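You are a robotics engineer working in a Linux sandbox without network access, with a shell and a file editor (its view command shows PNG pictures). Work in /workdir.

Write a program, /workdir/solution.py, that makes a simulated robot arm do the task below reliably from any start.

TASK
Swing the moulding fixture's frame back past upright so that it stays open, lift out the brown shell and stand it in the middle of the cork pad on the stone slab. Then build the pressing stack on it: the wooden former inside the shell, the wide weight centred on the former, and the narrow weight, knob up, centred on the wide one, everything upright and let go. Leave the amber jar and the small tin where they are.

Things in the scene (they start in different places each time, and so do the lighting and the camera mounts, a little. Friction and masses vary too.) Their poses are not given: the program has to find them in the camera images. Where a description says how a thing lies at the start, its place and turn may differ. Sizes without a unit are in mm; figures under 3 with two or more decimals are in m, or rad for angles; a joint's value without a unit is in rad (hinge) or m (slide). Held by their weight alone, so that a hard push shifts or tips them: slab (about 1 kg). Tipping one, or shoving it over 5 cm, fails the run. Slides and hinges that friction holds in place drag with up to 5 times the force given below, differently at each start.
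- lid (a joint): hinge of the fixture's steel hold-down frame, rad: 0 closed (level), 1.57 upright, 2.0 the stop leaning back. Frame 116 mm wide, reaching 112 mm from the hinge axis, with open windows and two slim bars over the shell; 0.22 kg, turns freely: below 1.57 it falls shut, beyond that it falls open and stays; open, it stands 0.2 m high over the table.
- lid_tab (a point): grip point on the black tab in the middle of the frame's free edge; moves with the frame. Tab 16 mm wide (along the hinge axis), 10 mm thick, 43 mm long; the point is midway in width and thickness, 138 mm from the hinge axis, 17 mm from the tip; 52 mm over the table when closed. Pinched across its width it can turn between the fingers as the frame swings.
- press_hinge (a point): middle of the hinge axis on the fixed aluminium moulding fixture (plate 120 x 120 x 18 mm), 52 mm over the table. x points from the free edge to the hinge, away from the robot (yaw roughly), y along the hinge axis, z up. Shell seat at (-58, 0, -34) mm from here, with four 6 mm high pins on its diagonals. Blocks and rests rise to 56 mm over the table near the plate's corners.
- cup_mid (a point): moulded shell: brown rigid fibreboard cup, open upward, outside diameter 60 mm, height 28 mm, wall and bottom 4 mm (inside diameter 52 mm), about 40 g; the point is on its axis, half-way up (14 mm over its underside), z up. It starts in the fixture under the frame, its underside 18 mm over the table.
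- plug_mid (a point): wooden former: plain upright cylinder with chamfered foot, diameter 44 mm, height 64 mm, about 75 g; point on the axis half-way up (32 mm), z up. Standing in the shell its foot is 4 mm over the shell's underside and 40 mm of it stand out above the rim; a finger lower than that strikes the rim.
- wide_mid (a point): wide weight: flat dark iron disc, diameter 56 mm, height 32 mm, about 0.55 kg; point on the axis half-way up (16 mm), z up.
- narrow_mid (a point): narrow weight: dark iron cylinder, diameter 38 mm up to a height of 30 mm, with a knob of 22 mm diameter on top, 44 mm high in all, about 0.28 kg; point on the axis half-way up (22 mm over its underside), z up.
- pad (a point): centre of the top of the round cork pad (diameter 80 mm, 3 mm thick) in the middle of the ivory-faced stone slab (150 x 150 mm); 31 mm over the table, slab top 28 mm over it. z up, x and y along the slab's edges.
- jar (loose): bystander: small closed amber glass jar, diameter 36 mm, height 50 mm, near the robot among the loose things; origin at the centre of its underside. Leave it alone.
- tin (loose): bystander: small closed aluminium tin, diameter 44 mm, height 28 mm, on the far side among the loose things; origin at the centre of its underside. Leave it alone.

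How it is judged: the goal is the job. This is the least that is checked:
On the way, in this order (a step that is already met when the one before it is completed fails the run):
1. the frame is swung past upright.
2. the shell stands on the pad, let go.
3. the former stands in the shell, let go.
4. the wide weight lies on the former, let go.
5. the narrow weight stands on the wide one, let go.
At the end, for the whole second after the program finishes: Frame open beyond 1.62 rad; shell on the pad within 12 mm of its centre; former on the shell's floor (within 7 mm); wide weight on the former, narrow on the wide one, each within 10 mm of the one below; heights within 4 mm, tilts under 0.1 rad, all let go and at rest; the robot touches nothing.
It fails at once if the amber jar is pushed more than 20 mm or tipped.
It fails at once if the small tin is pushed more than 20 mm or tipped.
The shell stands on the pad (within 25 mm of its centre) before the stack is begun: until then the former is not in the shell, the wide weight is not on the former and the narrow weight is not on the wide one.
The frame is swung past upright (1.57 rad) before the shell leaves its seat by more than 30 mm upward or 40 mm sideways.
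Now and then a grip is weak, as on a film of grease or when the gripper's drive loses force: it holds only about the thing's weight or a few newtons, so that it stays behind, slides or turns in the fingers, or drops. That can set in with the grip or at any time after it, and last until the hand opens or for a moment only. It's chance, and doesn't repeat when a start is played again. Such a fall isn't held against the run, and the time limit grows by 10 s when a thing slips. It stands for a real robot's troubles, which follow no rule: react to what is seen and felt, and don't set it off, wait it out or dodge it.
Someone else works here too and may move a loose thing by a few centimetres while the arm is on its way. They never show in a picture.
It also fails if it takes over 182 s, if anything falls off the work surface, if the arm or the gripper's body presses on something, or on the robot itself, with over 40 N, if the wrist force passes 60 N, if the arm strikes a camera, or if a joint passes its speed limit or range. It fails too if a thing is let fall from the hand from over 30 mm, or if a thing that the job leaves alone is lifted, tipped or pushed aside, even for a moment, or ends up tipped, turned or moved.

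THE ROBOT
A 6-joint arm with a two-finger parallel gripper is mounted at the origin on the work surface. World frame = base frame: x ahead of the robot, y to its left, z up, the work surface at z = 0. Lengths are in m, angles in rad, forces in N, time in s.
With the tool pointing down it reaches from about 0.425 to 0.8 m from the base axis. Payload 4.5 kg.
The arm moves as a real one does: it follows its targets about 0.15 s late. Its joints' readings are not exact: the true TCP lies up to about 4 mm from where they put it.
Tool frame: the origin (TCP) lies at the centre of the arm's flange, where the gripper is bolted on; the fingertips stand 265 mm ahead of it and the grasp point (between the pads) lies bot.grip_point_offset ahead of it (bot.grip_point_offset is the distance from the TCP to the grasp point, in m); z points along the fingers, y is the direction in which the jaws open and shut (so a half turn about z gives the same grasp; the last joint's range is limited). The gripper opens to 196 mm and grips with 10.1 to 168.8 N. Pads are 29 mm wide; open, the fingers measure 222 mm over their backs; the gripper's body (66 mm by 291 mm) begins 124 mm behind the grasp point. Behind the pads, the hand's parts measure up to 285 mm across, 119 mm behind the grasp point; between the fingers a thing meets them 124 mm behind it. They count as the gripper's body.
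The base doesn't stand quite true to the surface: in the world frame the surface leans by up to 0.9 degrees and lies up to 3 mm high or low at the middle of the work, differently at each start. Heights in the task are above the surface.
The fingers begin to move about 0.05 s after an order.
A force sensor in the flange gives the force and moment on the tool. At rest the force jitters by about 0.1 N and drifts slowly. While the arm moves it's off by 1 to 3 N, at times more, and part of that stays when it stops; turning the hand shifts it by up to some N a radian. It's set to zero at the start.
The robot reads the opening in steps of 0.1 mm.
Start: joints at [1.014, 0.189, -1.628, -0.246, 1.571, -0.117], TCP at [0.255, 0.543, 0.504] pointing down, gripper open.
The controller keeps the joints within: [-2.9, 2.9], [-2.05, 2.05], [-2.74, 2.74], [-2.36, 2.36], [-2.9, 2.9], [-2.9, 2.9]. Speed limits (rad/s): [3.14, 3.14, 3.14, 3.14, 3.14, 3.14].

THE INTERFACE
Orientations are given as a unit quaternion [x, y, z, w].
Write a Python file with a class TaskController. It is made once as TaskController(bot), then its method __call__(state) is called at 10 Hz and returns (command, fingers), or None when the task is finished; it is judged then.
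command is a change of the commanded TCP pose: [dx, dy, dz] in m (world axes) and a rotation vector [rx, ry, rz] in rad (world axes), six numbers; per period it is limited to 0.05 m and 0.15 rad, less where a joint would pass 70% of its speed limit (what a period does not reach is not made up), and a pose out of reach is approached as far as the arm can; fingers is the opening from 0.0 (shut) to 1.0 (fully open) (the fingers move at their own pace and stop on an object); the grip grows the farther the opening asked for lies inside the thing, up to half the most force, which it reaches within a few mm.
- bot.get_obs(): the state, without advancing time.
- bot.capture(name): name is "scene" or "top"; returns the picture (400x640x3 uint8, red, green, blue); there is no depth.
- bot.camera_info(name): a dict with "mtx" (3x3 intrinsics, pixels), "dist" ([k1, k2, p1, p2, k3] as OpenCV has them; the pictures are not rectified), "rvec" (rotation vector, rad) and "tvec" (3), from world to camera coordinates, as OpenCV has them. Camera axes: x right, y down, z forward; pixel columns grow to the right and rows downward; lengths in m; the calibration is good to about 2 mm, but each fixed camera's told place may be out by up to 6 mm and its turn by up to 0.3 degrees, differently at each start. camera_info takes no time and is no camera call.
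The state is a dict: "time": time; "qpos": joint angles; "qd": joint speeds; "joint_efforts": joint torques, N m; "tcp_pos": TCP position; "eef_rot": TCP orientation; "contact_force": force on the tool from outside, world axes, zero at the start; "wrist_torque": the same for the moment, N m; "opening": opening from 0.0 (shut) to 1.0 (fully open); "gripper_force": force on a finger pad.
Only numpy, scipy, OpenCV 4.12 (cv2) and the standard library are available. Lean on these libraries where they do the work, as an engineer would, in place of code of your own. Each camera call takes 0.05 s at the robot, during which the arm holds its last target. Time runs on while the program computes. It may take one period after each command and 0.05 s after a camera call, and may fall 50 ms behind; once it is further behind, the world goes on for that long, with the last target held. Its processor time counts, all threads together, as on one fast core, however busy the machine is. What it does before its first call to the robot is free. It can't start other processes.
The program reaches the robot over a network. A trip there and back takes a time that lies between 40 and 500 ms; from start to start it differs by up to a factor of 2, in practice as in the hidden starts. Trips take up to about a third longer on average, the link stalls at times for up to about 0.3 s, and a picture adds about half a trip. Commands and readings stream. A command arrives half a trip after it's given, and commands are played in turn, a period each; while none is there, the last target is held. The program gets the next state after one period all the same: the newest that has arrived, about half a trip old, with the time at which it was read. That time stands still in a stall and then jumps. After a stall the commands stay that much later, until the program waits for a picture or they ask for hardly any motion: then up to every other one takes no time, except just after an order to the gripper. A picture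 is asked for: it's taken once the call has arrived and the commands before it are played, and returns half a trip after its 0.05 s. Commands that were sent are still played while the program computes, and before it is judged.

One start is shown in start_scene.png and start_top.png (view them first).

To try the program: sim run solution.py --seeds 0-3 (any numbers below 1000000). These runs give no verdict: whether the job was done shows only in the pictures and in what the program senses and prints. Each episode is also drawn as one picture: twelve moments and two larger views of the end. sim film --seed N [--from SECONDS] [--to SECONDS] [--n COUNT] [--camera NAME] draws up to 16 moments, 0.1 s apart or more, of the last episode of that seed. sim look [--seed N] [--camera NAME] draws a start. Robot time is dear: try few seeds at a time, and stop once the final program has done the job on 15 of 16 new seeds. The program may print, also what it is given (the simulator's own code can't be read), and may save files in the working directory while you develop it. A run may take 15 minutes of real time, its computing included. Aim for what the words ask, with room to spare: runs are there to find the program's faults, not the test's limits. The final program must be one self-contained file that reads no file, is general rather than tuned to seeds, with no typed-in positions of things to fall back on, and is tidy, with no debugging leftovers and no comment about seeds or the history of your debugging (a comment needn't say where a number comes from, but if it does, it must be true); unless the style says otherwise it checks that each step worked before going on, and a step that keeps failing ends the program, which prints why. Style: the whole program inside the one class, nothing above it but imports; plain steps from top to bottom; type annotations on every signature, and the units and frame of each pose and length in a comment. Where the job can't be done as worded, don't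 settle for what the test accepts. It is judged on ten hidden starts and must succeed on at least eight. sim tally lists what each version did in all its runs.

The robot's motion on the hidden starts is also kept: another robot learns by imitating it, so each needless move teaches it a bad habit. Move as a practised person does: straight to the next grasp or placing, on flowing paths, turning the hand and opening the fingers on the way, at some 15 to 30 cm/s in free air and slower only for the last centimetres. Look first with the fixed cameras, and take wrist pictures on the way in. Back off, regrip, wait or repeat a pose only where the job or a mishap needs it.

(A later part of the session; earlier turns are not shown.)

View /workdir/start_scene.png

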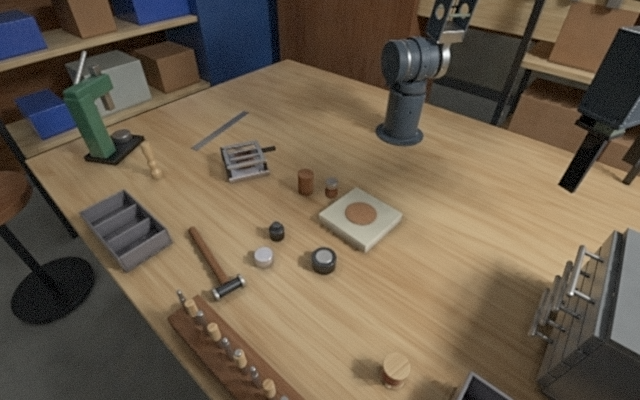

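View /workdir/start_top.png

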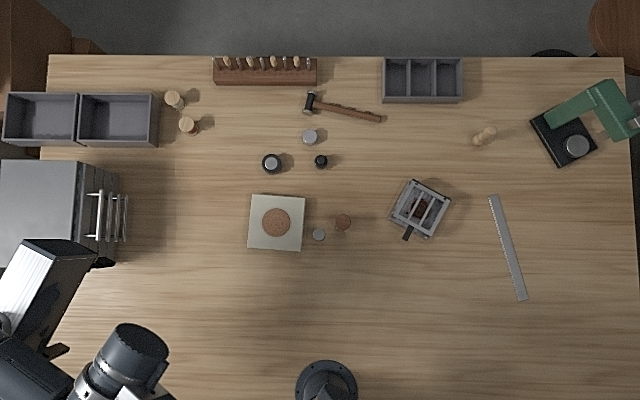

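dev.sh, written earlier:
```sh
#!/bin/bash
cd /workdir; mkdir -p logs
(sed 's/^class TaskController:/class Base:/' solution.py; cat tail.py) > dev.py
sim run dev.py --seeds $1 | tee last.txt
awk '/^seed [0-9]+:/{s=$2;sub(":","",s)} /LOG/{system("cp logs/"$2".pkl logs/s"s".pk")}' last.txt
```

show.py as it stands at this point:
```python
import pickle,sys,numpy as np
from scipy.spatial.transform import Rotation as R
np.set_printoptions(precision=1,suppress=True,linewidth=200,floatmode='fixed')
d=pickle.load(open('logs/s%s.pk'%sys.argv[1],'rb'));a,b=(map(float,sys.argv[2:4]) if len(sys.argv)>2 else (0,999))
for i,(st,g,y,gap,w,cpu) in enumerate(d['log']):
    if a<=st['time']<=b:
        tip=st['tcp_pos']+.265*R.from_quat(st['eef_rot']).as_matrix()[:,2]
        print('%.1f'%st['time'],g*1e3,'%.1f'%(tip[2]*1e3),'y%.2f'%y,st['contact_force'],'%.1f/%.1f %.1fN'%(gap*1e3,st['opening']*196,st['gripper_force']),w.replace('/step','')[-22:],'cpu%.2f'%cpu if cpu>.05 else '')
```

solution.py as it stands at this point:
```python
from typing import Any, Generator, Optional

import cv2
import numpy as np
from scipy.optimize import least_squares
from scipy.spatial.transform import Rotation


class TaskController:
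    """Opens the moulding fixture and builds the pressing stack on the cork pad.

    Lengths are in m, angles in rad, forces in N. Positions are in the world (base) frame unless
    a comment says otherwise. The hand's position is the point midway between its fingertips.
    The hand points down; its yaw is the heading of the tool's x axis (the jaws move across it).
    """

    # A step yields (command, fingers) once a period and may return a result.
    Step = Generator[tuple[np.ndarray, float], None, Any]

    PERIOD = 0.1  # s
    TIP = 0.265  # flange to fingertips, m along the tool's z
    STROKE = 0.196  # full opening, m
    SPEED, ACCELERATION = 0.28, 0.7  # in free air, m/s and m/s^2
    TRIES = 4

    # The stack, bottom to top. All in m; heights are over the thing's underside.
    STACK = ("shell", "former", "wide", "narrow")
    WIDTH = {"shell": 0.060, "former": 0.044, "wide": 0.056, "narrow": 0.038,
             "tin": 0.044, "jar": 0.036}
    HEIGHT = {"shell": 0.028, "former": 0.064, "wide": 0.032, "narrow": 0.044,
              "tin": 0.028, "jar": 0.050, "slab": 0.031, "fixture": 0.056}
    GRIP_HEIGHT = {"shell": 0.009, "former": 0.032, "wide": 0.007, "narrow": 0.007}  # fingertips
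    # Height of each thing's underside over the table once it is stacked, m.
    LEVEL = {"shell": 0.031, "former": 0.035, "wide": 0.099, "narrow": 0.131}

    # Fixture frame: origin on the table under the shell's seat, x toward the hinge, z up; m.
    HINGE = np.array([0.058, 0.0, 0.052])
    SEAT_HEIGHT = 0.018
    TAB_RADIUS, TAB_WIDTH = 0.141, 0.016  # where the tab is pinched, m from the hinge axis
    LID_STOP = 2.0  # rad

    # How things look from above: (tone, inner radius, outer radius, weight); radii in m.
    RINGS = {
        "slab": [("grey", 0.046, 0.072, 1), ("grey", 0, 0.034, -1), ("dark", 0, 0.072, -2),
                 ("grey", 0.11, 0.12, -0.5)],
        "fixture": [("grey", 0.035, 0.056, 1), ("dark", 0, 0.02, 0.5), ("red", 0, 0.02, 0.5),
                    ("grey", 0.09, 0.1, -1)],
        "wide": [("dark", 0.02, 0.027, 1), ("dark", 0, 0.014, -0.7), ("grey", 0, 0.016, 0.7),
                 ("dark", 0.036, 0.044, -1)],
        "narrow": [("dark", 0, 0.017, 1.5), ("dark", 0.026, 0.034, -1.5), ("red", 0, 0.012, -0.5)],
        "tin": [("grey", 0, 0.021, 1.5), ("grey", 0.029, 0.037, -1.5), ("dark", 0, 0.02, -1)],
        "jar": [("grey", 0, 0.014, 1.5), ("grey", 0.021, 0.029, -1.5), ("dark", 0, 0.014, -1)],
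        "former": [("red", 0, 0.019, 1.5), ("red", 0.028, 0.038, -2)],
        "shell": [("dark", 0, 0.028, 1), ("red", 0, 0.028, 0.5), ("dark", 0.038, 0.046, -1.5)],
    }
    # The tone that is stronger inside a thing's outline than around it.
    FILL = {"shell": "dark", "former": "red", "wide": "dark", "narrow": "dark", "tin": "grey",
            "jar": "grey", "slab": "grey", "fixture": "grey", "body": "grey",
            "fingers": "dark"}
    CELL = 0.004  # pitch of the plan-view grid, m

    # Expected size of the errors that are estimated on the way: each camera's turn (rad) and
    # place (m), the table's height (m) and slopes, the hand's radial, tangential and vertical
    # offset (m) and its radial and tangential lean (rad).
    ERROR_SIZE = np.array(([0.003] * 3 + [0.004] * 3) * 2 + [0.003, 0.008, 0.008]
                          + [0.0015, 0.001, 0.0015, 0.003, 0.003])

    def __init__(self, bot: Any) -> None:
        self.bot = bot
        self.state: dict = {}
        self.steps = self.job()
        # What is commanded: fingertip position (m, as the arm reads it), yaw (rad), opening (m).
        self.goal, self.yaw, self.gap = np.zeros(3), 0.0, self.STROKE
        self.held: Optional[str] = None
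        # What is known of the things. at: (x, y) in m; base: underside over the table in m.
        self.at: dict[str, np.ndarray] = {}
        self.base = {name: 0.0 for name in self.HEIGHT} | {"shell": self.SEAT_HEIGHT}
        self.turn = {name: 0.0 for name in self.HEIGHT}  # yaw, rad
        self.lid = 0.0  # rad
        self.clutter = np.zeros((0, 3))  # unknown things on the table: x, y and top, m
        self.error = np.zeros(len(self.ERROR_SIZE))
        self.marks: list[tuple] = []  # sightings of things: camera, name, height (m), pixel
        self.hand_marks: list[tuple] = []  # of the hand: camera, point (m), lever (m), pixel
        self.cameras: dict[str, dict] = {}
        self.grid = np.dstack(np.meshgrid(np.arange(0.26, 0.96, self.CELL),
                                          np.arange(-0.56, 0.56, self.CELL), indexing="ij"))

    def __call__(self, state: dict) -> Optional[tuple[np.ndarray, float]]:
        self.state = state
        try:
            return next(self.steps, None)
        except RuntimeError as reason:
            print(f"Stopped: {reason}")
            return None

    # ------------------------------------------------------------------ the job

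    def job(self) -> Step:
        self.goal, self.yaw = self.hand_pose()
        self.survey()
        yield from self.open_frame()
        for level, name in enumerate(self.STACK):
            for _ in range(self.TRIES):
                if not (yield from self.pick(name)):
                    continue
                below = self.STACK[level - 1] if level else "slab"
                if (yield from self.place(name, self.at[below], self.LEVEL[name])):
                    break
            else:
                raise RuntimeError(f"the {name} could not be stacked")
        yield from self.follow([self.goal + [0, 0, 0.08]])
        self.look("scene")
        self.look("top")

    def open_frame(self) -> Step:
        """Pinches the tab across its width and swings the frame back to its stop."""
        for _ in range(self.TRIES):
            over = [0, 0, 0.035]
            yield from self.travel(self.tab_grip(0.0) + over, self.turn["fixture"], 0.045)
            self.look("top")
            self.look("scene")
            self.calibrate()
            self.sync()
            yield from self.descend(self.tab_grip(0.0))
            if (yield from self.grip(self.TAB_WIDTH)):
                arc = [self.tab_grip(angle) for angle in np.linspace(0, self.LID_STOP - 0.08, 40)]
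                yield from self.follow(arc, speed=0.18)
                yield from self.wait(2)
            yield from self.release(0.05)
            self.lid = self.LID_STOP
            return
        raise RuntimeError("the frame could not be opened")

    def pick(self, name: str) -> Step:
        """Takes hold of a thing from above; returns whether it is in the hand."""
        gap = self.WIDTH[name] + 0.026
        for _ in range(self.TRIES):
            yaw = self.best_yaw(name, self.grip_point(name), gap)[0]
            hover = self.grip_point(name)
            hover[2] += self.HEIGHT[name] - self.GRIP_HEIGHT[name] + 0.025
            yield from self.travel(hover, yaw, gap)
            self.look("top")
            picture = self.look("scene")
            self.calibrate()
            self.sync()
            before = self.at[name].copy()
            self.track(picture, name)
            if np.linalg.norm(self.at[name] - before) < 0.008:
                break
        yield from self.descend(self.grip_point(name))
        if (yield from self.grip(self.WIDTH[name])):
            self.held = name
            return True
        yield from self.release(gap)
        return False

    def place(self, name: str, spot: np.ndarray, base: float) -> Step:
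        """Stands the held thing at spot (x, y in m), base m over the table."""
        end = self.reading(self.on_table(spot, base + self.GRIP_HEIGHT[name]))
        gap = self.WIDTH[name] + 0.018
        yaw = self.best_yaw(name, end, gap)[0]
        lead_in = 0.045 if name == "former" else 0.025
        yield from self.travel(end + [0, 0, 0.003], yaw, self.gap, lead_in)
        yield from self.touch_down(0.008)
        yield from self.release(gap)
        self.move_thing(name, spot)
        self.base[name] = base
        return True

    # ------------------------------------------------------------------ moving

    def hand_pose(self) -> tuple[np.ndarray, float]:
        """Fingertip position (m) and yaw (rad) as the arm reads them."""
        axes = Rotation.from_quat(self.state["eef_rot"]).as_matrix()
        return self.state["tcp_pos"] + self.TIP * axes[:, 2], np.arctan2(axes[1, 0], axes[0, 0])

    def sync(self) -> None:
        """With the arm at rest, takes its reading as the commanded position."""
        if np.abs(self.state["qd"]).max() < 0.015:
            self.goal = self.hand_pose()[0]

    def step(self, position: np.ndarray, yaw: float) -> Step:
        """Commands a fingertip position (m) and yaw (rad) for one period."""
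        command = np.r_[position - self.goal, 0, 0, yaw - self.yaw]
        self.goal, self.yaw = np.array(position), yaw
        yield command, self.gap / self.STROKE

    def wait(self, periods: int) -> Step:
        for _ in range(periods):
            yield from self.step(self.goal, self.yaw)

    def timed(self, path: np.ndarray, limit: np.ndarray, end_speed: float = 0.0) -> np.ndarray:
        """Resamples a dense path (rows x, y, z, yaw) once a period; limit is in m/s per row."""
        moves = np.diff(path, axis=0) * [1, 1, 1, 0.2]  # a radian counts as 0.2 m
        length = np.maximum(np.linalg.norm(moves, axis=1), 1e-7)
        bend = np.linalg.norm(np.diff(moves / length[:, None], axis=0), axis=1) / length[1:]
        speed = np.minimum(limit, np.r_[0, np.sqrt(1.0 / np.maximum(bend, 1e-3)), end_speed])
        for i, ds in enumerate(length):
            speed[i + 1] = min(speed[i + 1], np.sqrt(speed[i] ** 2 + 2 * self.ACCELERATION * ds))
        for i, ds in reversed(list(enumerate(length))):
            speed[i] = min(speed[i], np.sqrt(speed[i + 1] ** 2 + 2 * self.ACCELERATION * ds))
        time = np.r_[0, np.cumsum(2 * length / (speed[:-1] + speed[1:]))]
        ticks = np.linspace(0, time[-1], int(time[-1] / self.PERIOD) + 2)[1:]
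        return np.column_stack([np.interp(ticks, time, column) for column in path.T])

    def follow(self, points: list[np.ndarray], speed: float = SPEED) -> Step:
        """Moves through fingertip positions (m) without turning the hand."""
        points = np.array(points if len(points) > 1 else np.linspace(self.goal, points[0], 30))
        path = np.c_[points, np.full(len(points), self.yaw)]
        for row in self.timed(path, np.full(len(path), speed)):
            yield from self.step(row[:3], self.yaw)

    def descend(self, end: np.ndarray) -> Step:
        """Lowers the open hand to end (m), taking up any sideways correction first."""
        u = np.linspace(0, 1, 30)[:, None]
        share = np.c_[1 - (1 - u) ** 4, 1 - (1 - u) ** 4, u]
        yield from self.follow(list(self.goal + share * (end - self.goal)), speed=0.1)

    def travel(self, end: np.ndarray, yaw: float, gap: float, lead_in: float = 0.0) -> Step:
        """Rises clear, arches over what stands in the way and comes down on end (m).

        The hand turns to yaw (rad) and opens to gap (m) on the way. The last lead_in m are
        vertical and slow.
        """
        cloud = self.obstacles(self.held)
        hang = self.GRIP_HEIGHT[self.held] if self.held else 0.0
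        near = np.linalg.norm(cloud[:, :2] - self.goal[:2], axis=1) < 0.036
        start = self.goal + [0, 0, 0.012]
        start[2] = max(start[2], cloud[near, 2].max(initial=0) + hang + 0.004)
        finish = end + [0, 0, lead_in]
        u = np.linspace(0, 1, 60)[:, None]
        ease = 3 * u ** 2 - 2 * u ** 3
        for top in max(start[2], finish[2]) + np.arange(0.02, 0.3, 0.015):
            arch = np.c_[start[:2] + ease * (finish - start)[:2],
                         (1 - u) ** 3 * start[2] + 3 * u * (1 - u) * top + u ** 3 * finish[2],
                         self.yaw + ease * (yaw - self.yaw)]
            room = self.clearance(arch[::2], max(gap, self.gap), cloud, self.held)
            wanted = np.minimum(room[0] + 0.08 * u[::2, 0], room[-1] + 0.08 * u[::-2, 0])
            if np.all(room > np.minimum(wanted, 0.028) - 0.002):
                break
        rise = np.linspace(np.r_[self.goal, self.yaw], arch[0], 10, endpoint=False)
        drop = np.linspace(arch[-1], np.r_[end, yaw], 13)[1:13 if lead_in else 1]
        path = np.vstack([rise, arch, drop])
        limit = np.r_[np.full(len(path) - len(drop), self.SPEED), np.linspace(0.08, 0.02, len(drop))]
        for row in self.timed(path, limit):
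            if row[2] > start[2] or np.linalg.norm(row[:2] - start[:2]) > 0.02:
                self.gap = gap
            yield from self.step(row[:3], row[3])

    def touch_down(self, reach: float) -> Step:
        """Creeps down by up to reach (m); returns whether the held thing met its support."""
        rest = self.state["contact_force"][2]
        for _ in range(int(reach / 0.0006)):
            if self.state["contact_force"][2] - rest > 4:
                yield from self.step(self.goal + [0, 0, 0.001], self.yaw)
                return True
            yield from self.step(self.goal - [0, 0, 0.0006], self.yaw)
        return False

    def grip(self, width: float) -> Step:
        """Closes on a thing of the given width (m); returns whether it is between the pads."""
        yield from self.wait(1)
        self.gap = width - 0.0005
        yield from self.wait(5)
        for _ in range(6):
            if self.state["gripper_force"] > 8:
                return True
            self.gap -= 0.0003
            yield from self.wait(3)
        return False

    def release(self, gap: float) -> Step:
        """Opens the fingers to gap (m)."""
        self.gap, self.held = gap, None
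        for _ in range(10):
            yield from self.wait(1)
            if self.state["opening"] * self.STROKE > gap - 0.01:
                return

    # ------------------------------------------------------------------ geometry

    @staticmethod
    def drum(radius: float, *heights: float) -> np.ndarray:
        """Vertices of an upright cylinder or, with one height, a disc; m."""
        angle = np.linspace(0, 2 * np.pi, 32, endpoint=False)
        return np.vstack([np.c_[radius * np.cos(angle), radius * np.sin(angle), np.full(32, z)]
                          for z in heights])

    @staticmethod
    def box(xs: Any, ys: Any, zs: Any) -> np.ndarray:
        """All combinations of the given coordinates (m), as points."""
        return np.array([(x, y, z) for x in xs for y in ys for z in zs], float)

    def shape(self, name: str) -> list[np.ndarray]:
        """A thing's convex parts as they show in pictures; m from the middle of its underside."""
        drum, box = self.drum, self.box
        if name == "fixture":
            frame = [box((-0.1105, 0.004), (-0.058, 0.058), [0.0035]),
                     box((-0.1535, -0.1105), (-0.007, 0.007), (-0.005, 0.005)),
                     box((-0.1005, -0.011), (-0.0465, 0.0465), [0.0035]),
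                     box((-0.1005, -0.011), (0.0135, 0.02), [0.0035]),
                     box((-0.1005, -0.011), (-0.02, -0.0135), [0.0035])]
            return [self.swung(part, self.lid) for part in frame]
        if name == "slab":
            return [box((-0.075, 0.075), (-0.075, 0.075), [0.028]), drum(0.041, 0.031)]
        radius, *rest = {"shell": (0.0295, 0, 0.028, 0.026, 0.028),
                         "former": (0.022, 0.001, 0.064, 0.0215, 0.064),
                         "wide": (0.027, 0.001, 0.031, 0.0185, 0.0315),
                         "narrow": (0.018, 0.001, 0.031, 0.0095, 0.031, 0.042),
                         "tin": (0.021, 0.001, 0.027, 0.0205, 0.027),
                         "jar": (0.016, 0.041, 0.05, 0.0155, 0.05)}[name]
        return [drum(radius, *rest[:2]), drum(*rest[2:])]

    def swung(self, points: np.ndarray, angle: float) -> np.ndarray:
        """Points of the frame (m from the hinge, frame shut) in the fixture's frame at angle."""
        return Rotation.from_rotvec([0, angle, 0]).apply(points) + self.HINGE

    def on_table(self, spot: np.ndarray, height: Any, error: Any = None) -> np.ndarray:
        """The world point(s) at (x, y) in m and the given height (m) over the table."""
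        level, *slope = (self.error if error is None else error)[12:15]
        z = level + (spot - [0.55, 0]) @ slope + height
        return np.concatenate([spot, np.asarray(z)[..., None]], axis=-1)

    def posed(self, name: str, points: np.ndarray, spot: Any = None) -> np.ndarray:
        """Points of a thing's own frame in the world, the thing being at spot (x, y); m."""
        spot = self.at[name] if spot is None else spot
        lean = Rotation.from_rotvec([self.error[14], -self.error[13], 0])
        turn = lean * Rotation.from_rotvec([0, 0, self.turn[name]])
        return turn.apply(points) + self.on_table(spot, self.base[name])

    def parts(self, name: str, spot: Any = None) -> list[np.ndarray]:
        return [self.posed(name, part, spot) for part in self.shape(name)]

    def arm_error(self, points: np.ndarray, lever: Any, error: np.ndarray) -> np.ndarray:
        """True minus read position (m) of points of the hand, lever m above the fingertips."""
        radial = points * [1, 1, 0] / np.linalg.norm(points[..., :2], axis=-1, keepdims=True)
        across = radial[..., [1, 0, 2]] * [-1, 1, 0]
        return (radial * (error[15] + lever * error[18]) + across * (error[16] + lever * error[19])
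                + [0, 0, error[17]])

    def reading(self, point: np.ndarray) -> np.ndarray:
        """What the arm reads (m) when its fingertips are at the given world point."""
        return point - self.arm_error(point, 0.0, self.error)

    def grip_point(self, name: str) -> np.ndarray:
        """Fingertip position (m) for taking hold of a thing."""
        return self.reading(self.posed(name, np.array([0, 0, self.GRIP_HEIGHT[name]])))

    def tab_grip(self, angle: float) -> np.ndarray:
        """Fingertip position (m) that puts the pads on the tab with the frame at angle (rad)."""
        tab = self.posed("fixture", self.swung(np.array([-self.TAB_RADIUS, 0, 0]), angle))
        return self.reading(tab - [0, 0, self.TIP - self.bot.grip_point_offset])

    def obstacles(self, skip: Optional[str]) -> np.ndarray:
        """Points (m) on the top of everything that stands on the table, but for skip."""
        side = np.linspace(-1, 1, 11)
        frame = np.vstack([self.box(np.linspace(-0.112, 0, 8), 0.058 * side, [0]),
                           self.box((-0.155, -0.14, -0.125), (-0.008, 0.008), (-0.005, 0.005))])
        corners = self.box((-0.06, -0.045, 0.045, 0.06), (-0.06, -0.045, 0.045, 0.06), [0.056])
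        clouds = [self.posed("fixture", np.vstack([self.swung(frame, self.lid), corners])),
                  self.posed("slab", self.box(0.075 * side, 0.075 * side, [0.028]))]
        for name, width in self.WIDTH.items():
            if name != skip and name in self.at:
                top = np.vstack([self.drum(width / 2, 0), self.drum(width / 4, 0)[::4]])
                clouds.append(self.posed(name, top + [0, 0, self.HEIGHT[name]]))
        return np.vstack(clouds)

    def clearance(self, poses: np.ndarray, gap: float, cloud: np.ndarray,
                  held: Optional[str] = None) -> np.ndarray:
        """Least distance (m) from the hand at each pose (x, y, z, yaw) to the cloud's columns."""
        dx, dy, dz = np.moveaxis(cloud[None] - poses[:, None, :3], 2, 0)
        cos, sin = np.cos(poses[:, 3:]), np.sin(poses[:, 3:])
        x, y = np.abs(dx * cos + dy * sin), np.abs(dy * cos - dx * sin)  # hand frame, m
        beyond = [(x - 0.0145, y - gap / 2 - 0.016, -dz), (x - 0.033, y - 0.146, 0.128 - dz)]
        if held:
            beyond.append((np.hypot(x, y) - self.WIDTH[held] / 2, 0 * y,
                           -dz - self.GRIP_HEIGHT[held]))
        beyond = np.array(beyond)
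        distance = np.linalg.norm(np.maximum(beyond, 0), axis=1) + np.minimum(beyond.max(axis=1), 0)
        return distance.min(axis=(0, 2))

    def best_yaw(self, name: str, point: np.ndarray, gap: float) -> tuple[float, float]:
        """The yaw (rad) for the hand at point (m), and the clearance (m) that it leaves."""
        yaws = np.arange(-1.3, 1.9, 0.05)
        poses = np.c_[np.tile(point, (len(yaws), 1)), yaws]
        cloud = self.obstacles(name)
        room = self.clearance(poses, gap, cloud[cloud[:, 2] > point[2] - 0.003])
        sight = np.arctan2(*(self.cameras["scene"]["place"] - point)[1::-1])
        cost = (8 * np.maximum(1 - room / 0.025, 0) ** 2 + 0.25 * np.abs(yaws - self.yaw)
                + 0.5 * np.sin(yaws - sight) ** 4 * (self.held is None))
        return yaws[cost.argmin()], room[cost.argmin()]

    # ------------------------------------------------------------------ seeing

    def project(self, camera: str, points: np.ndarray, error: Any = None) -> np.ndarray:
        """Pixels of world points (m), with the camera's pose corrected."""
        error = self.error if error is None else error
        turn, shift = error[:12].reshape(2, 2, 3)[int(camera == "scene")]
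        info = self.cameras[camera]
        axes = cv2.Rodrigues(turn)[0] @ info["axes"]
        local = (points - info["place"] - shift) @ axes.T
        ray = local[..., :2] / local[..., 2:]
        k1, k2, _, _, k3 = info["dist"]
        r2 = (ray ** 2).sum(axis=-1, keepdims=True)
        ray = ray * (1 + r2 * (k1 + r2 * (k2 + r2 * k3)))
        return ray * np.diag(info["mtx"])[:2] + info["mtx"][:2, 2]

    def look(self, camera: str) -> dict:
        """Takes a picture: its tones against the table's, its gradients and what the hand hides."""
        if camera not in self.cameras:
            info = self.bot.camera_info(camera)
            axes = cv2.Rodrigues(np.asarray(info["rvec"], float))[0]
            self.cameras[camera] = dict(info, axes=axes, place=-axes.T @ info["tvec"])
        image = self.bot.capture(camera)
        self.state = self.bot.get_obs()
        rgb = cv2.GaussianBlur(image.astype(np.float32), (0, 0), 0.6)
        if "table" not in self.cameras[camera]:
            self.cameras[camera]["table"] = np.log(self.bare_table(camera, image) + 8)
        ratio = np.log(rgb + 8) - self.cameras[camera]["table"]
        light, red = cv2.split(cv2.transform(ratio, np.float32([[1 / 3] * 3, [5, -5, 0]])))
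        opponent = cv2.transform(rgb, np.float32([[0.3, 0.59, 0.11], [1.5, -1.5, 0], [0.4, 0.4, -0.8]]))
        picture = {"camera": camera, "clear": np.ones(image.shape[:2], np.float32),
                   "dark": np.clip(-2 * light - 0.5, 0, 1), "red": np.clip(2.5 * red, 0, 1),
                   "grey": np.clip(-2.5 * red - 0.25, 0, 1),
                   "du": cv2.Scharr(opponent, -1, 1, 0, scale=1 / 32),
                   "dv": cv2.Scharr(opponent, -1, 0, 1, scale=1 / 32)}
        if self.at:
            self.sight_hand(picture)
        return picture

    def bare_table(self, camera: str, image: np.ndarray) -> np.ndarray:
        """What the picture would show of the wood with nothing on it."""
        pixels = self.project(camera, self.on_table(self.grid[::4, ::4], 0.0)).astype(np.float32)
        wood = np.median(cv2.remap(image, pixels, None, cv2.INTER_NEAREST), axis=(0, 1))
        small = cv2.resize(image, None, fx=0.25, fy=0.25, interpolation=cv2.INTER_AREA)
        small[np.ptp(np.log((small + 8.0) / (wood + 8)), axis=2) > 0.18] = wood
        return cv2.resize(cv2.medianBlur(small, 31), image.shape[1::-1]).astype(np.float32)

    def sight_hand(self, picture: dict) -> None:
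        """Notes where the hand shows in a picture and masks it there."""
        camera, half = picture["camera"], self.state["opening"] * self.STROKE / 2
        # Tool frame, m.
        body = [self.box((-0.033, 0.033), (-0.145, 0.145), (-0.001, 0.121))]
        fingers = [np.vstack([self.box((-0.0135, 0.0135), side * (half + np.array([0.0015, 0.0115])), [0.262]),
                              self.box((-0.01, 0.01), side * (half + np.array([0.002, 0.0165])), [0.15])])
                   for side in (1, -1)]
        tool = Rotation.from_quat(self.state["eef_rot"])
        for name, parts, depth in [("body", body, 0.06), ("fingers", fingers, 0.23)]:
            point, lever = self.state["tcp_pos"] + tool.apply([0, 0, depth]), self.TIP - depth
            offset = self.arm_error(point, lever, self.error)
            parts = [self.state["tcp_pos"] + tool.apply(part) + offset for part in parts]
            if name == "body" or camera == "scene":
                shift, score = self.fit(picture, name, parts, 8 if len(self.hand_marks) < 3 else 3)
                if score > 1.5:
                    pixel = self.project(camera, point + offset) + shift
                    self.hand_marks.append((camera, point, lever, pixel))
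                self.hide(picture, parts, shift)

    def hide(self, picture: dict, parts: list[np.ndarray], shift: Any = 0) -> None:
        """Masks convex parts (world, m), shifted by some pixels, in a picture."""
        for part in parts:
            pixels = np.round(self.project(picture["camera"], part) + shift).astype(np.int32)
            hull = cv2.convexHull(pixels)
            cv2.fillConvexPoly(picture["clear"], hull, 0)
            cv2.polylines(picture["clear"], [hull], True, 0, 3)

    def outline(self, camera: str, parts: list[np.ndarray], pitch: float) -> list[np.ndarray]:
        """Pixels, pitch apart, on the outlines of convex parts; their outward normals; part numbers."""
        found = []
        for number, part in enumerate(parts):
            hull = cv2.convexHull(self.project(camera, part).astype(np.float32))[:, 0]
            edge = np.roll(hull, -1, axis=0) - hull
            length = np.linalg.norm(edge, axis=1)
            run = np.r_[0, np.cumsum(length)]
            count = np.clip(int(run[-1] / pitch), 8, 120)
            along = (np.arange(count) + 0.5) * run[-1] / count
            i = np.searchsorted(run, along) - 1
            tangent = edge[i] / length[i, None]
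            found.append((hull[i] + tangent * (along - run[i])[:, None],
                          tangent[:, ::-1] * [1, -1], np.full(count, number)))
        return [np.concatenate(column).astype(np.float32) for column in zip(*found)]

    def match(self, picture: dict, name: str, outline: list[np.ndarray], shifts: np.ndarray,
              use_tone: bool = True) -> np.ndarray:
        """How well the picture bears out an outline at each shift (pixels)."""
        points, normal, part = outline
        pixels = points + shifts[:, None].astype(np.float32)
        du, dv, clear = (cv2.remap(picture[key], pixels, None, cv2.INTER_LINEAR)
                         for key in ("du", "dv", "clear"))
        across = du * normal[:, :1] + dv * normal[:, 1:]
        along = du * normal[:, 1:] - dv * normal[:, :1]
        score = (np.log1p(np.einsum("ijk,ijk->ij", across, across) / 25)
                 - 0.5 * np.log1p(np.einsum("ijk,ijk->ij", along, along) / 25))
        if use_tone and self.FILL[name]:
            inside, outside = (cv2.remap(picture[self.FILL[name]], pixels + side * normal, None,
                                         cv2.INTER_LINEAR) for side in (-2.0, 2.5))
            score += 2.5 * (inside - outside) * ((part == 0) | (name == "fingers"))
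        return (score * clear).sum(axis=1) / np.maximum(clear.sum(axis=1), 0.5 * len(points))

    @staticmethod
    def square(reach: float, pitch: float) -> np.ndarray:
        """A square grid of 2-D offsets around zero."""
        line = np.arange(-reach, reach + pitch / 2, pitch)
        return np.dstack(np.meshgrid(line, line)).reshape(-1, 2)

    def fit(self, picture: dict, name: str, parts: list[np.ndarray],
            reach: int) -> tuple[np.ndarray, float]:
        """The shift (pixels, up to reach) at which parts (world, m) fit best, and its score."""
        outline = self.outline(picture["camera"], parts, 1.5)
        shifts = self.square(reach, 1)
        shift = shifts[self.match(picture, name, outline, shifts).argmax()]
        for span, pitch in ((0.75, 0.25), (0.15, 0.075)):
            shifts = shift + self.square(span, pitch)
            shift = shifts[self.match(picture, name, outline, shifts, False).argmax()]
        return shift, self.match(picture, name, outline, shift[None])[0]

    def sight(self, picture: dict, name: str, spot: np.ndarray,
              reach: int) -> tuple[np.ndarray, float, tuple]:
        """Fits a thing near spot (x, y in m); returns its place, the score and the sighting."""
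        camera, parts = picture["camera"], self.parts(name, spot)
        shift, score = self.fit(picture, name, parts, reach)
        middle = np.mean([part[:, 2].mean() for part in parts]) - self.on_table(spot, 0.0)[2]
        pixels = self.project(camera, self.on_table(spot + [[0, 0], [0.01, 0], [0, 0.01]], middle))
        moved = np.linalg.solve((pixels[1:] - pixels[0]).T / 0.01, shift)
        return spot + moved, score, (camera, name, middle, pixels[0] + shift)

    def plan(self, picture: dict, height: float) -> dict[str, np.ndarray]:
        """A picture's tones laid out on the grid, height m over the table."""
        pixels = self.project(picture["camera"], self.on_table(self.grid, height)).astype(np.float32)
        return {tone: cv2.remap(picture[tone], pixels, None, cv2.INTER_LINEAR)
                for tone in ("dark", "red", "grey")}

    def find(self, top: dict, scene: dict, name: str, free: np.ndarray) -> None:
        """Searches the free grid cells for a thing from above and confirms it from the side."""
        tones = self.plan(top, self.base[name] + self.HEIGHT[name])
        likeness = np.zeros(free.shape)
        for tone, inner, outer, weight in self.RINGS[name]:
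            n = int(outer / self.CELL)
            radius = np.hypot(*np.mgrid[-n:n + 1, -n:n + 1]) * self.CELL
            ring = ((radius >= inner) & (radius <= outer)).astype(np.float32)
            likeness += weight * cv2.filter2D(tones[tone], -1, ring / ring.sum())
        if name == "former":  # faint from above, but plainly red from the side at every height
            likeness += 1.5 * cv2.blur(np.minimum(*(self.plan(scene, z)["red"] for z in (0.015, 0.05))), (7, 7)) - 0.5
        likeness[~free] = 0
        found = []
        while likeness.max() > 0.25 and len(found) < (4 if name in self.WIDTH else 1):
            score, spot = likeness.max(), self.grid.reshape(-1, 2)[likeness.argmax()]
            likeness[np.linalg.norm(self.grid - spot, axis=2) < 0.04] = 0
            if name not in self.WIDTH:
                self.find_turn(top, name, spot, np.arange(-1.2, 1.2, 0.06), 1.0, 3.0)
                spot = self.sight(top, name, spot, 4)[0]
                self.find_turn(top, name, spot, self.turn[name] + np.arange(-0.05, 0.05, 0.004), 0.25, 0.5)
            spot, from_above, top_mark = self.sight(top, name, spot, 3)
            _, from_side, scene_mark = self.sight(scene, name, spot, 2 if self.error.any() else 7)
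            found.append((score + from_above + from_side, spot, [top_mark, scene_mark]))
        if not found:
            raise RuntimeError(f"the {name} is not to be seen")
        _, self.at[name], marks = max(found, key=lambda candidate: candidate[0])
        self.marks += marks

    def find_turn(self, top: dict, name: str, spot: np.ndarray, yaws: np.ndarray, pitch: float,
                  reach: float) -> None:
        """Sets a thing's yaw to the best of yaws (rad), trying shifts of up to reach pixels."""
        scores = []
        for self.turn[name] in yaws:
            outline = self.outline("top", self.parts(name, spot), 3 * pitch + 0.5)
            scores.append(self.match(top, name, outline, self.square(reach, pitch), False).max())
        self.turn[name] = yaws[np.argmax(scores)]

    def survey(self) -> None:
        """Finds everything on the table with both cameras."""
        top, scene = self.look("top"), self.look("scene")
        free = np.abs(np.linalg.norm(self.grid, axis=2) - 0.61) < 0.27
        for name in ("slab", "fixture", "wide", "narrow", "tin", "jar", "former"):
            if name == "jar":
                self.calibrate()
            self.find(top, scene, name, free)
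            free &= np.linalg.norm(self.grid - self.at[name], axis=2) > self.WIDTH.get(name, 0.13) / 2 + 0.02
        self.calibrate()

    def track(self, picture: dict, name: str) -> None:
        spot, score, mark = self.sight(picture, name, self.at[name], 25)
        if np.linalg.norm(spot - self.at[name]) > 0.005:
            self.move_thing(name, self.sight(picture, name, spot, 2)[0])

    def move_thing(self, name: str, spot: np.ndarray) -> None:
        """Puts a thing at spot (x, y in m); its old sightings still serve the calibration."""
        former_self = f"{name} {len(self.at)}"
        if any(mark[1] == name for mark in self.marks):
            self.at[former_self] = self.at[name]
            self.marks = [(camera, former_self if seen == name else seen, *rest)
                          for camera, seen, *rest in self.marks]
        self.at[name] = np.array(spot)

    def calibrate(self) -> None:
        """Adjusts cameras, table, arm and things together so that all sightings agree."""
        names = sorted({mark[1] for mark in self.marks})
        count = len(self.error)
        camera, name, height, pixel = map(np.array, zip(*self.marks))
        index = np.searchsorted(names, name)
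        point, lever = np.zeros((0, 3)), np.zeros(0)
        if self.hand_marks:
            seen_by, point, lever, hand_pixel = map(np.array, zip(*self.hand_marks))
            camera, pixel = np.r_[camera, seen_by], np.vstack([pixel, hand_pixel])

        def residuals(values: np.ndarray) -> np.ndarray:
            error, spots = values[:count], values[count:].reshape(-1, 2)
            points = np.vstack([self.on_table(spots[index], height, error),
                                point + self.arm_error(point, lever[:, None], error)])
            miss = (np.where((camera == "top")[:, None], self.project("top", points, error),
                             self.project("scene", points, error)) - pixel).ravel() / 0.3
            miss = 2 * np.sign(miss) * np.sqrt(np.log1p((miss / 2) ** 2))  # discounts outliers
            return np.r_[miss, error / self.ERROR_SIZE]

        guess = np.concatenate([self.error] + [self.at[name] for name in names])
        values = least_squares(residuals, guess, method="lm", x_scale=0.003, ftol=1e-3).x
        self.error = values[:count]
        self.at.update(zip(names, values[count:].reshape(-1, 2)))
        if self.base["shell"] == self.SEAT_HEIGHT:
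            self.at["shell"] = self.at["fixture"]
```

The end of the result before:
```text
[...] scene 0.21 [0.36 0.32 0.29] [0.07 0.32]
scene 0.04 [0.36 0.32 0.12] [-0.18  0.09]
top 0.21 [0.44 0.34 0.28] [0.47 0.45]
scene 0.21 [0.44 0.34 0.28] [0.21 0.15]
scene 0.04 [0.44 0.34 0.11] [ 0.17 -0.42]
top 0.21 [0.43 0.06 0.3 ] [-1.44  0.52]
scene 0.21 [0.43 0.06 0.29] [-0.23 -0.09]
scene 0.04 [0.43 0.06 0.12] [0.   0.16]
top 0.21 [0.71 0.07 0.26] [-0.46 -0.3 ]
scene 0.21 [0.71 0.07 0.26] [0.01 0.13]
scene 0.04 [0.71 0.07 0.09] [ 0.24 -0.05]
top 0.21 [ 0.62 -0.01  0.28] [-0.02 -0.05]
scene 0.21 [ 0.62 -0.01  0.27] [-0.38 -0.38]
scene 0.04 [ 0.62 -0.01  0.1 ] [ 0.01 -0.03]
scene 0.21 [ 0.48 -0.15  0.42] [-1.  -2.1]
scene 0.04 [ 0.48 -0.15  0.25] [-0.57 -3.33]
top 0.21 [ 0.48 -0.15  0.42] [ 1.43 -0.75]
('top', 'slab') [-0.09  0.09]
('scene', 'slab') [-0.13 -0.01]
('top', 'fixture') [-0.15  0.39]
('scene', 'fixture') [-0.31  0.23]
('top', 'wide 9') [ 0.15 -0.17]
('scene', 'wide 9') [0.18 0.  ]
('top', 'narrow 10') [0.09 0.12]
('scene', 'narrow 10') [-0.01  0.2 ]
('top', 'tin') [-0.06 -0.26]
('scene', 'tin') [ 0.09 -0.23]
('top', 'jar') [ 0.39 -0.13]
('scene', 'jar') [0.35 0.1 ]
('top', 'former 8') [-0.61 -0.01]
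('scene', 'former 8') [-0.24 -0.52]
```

```bash
cd /workdir; python3 - <<'E'
s=open('solution.py').read()
def rep(a,b):
    global s
    assert s.count(a)==1,a
    s=s.replace(a,b)
rep('''        self.gap = width - 0.0005
''','''        self.gap = width - (0.0005 if width < 0.02 else 0.002 if width > 0.059 else 0.0013)
''')
rep('''            self.look("top")
            self.look("scene")
''','''            yield from self.wait(1)
            self.look("top")
            self.look("scene")
''')
rep('''            self.look("top")
            picture = self.look("scene")
''','''            yield from self.wait(1)
            self.look("top")
            picture = self.look("scene")
''')
open('solution.py','w').write(s)
E
cat > summ.py <<'E'
import pickle,sys,numpy as np,itertools
from scipy.spatial.transform import Rotation as R
for seed in sys.argv[1:]:
    d=pickle.load(open('logs/s%s.pk'%seed,'rb'));print('== seed',seed)
    L=d['log'];out=[]
    for w,g in itertools.groupby(L,lambda l:'/'.join(l[4].split('/')[:-1] if l[4].endswith('step') else l[4].split('/')).replace('/wait','')):
        g=list(g);F=np.array([l[0]['contact_force'] for l in g]);G=[l[0]['gripper_force'] for l in g]
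        t='%.1f %s'%(g[0][0]['time'],w.split('/')[-1])
        if g[0][3]<.0596 and ('place' in w or 'follow' in w) and 'release' not in w and max(G)>1:t+='[g%.0f-%.0f]'%(min(G),max(G))
        if 'touch' in w:t+='(n%d)'%len(g)
        if np.ptp(F,axis=0).max()>12:t+=' F%.0f'%np.ptp(F,axis=0).max()
        out.append(t)
    print(' | '.join(out))
E
./dev.sh 1-6; python3 summ.py 1 2 3 4 5 6
```

```text
seed 1: stopped at 16.77 s: the force at the wrist passed 60 N (16.77 s, 0.28 s of it while the program computed)
  peaks (forces smoothed over 0.04 s; joint_speed as a share of its limit): {'wrist_N': 61.53, 'joint_speed': 0.38}
  printed:
    LOG 209851
seed 2: ran (36.87 s, 0.41 s of it while the program computed)
  peaks (forces smoothed over 0.04 s; joint_speed as a share of its limit): {'wrist_N': 13.54, 'joint_speed': 0.34}; upsets: ['slab was moved 19 mm at 11.7 s']
  printed:
    LOG 518284
seed 3: ran (41.1 s, 0.34 s of it while the program computed)
  peaks (forces smoothed over 0.04 s; joint_speed as a share of its limit): {'wrist_N': 13.48, 'joint_speed': 0.29}; upsets: ['slab was moved 25 mm at 2.0 s']
  printed:
    LOG 093247
seed 4: ran (38.46 s, 0.33 s of it while the program computed)
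  peaks (forces smoothed over 0.04 s; joint_speed as a share of its limit): {'wrist_N': 12.24, 'joint_speed': 0.36}
  printed:
    LOG 491045
seed 5: stopped at 13.44 s: the force at the wrist passed 60 N (13.44 s, 0.33 s of it while the program computed)
  peaks (forces smoothed over 0.04 s; joint_speed as a share of its limit): {'wrist_N': 60.46, 'joint_speed': 0.45}
  printed:
    LOG 004782
seed 6: ran (38.06 s, 0.3 s of it while the program computed)
  peaks (forces smoothed over 0.04 s; joint_speed as a share of its limit): {'wrist_N': 12.66, 'joint_speed': 0.37}
  printed:
    LOG 779393
seed 1 drawn, picture: /workdir/pics/film_40_1.png
seed 2 drawn, picture: /workdir/pics/film_40_2.png
seed 3 drawn, picture: /workdir/pics/film_40_3.png
seed 4 drawn, picture: /workdir/pics/film_40_4.png
seed 5 drawn, picture: /workdir/pics/film_40_5.png
seed 6 drawn, picture: /workdir/pics/film_40_6.png
6 run
== seed 1
0.0 travel | 4.1 open_frame | 4.2 follow | 4.9 grip | 5.5 follow[g17-18] F18 | 7.3 open_frame | 7.5 release | 7.8 travel | 9.2 pick | 9.3 travel | 11.4 pick | 11.5 travel F24 | 13.8 pick | 13.9 travel F77
== seed 2
0.0 travel | 2.7 open_frame | 2.8 follow | 3.7 grip | 4.3 follow[g17-18] F16 | 6.1 open_frame | 6.3 release | 6.6 travel | 8.0 pick | 8.1 follow | 9.0 grip | 9.6 travel[g35-35] | 12.8 touch_down[g35-35](n6) | 13.4 release | 13.6 travel | 15.7 pick | 15.8 follow | 16.8 grip | 17.4 travel[g30-30] | 20.5 touch_down[g30-30](n8) | 21.3 release | 21.6 travel | 23.1 pick | 23.2 follow | 24.2 grip | 24.9 travel[g30-30] F14 | 26.8 touch_down[g30-30](n8) | 27.6 release | 27.8 travel | 29.4 pick | 29.5 follow | 30.6 grip | 31.2 travel[g30-30] | 33.3 touch_down[g30-30](n9) | 34.2 release | 34.5 follow | 35.2 
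== seed 3
0.0 travel | 4.4 open_frame | 4.5 follow | 5.3 grip | 5.9 follow[g17-19] F15 | 7.7 open_frame | 7.9 release | 8.3 travel | 9.8 pick | 9.9 follow | 10.8 grip | 11.4 travel[g61-62] | 15.0 touch_down[g62-62](n10) | 16.0 release | 16.2 travel | 18.2 pick | 18.3 follow | 19.4 grip | 19.9 travel[g30-30] | 22.9 touch_down[g30-30](n10) | 23.9 release | 24.1 travel | 26.4 pick | 26.4 follow | 27.4 grip | 28.0 travel[g30-30] | 30.6 touch_down[g30-30](n9) | 31.5 release | 31.7 travel | 33.6 pick | 33.7 follow | 34.8 grip | 35.4 travel[g29-29] | 37.8 touch_down[g29-29](n9) | 38.6 release | 38.8 follow | 39.5 
== seed 4
0.0 travel | 3.2 open_frame | 3.3 follow | 4.2 grip | 4.8 follow[g16-17] F16 | 6.6 open_frame | 6.8 release | 7.2 travel | 8.6 pick | 8.7 follow | 9.7 grip | 10.3 travel[g57-58] | 13.2 touch_down[g57-57](n7) | 13.9 release | 14.1 travel | 15.6 pick | 15.7 follow | 16.6 grip | 17.2 travel[g30-30] | 19.7 touch_down[g30-30](n9) | 20.6 release | 20.8 travel | 22.8 pick | 22.9 follow | 23.9 grip | 24.5 travel[g30-30] | 26.9 touch_down[g30-30](n9) | 27.8 release | 28.0 travel | 30.1 pick | 30.2 follow | 31.3 grip | 31.9 travel[g29-29] | 35.1 touch_down[g29-29](n9) | 36.0 release | 36.2 follow | 36.9 
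== seed 5
0.0 travel | 4.7 open_frame | 4.8 follow | 5.7 grip | 6.3 follow[g17-21] F20 | 8.1 open_frame | 8.3 release | 8.6 travel | 10.0 pick | 10.1 travel | 11.7 pick | 11.8 follow F22 | 13.0 grip
== seed 6
0.0 travel | 3.3 open_frame | 3.4 follow | 4.3 grip | 4.9 follow[g16-17] F19 | 6.7 open_frame | 6.9 release | 7.2 travel | 8.6 pick | 8.7 follow | 9.6 grip | 10.2 travel[g72-72] | 12.9 touch_down[g72-72](n10) | 13.9 release | 14.1 travel | 15.7 pick | 15.8 follow | 16.9 grip | 17.5 travel[g30-30] | 20.0 touch_down[g30-30](n9) | 20.9 release | 21.2 travel | 22.9 pick | 23.0 follow | 24.1 grip | 24.7 travel[g30-30] F13 | 26.8 touch_down[g30-30](n11) | 27.9 release | 28.1 travel | 30.3 pick | 30.4 follow | 31.5 grip | 32.1 travel[g29-30] | 34.5 touch_down[g30-30](n8) | 35.3 release | 35.6 follow | 36.3
```

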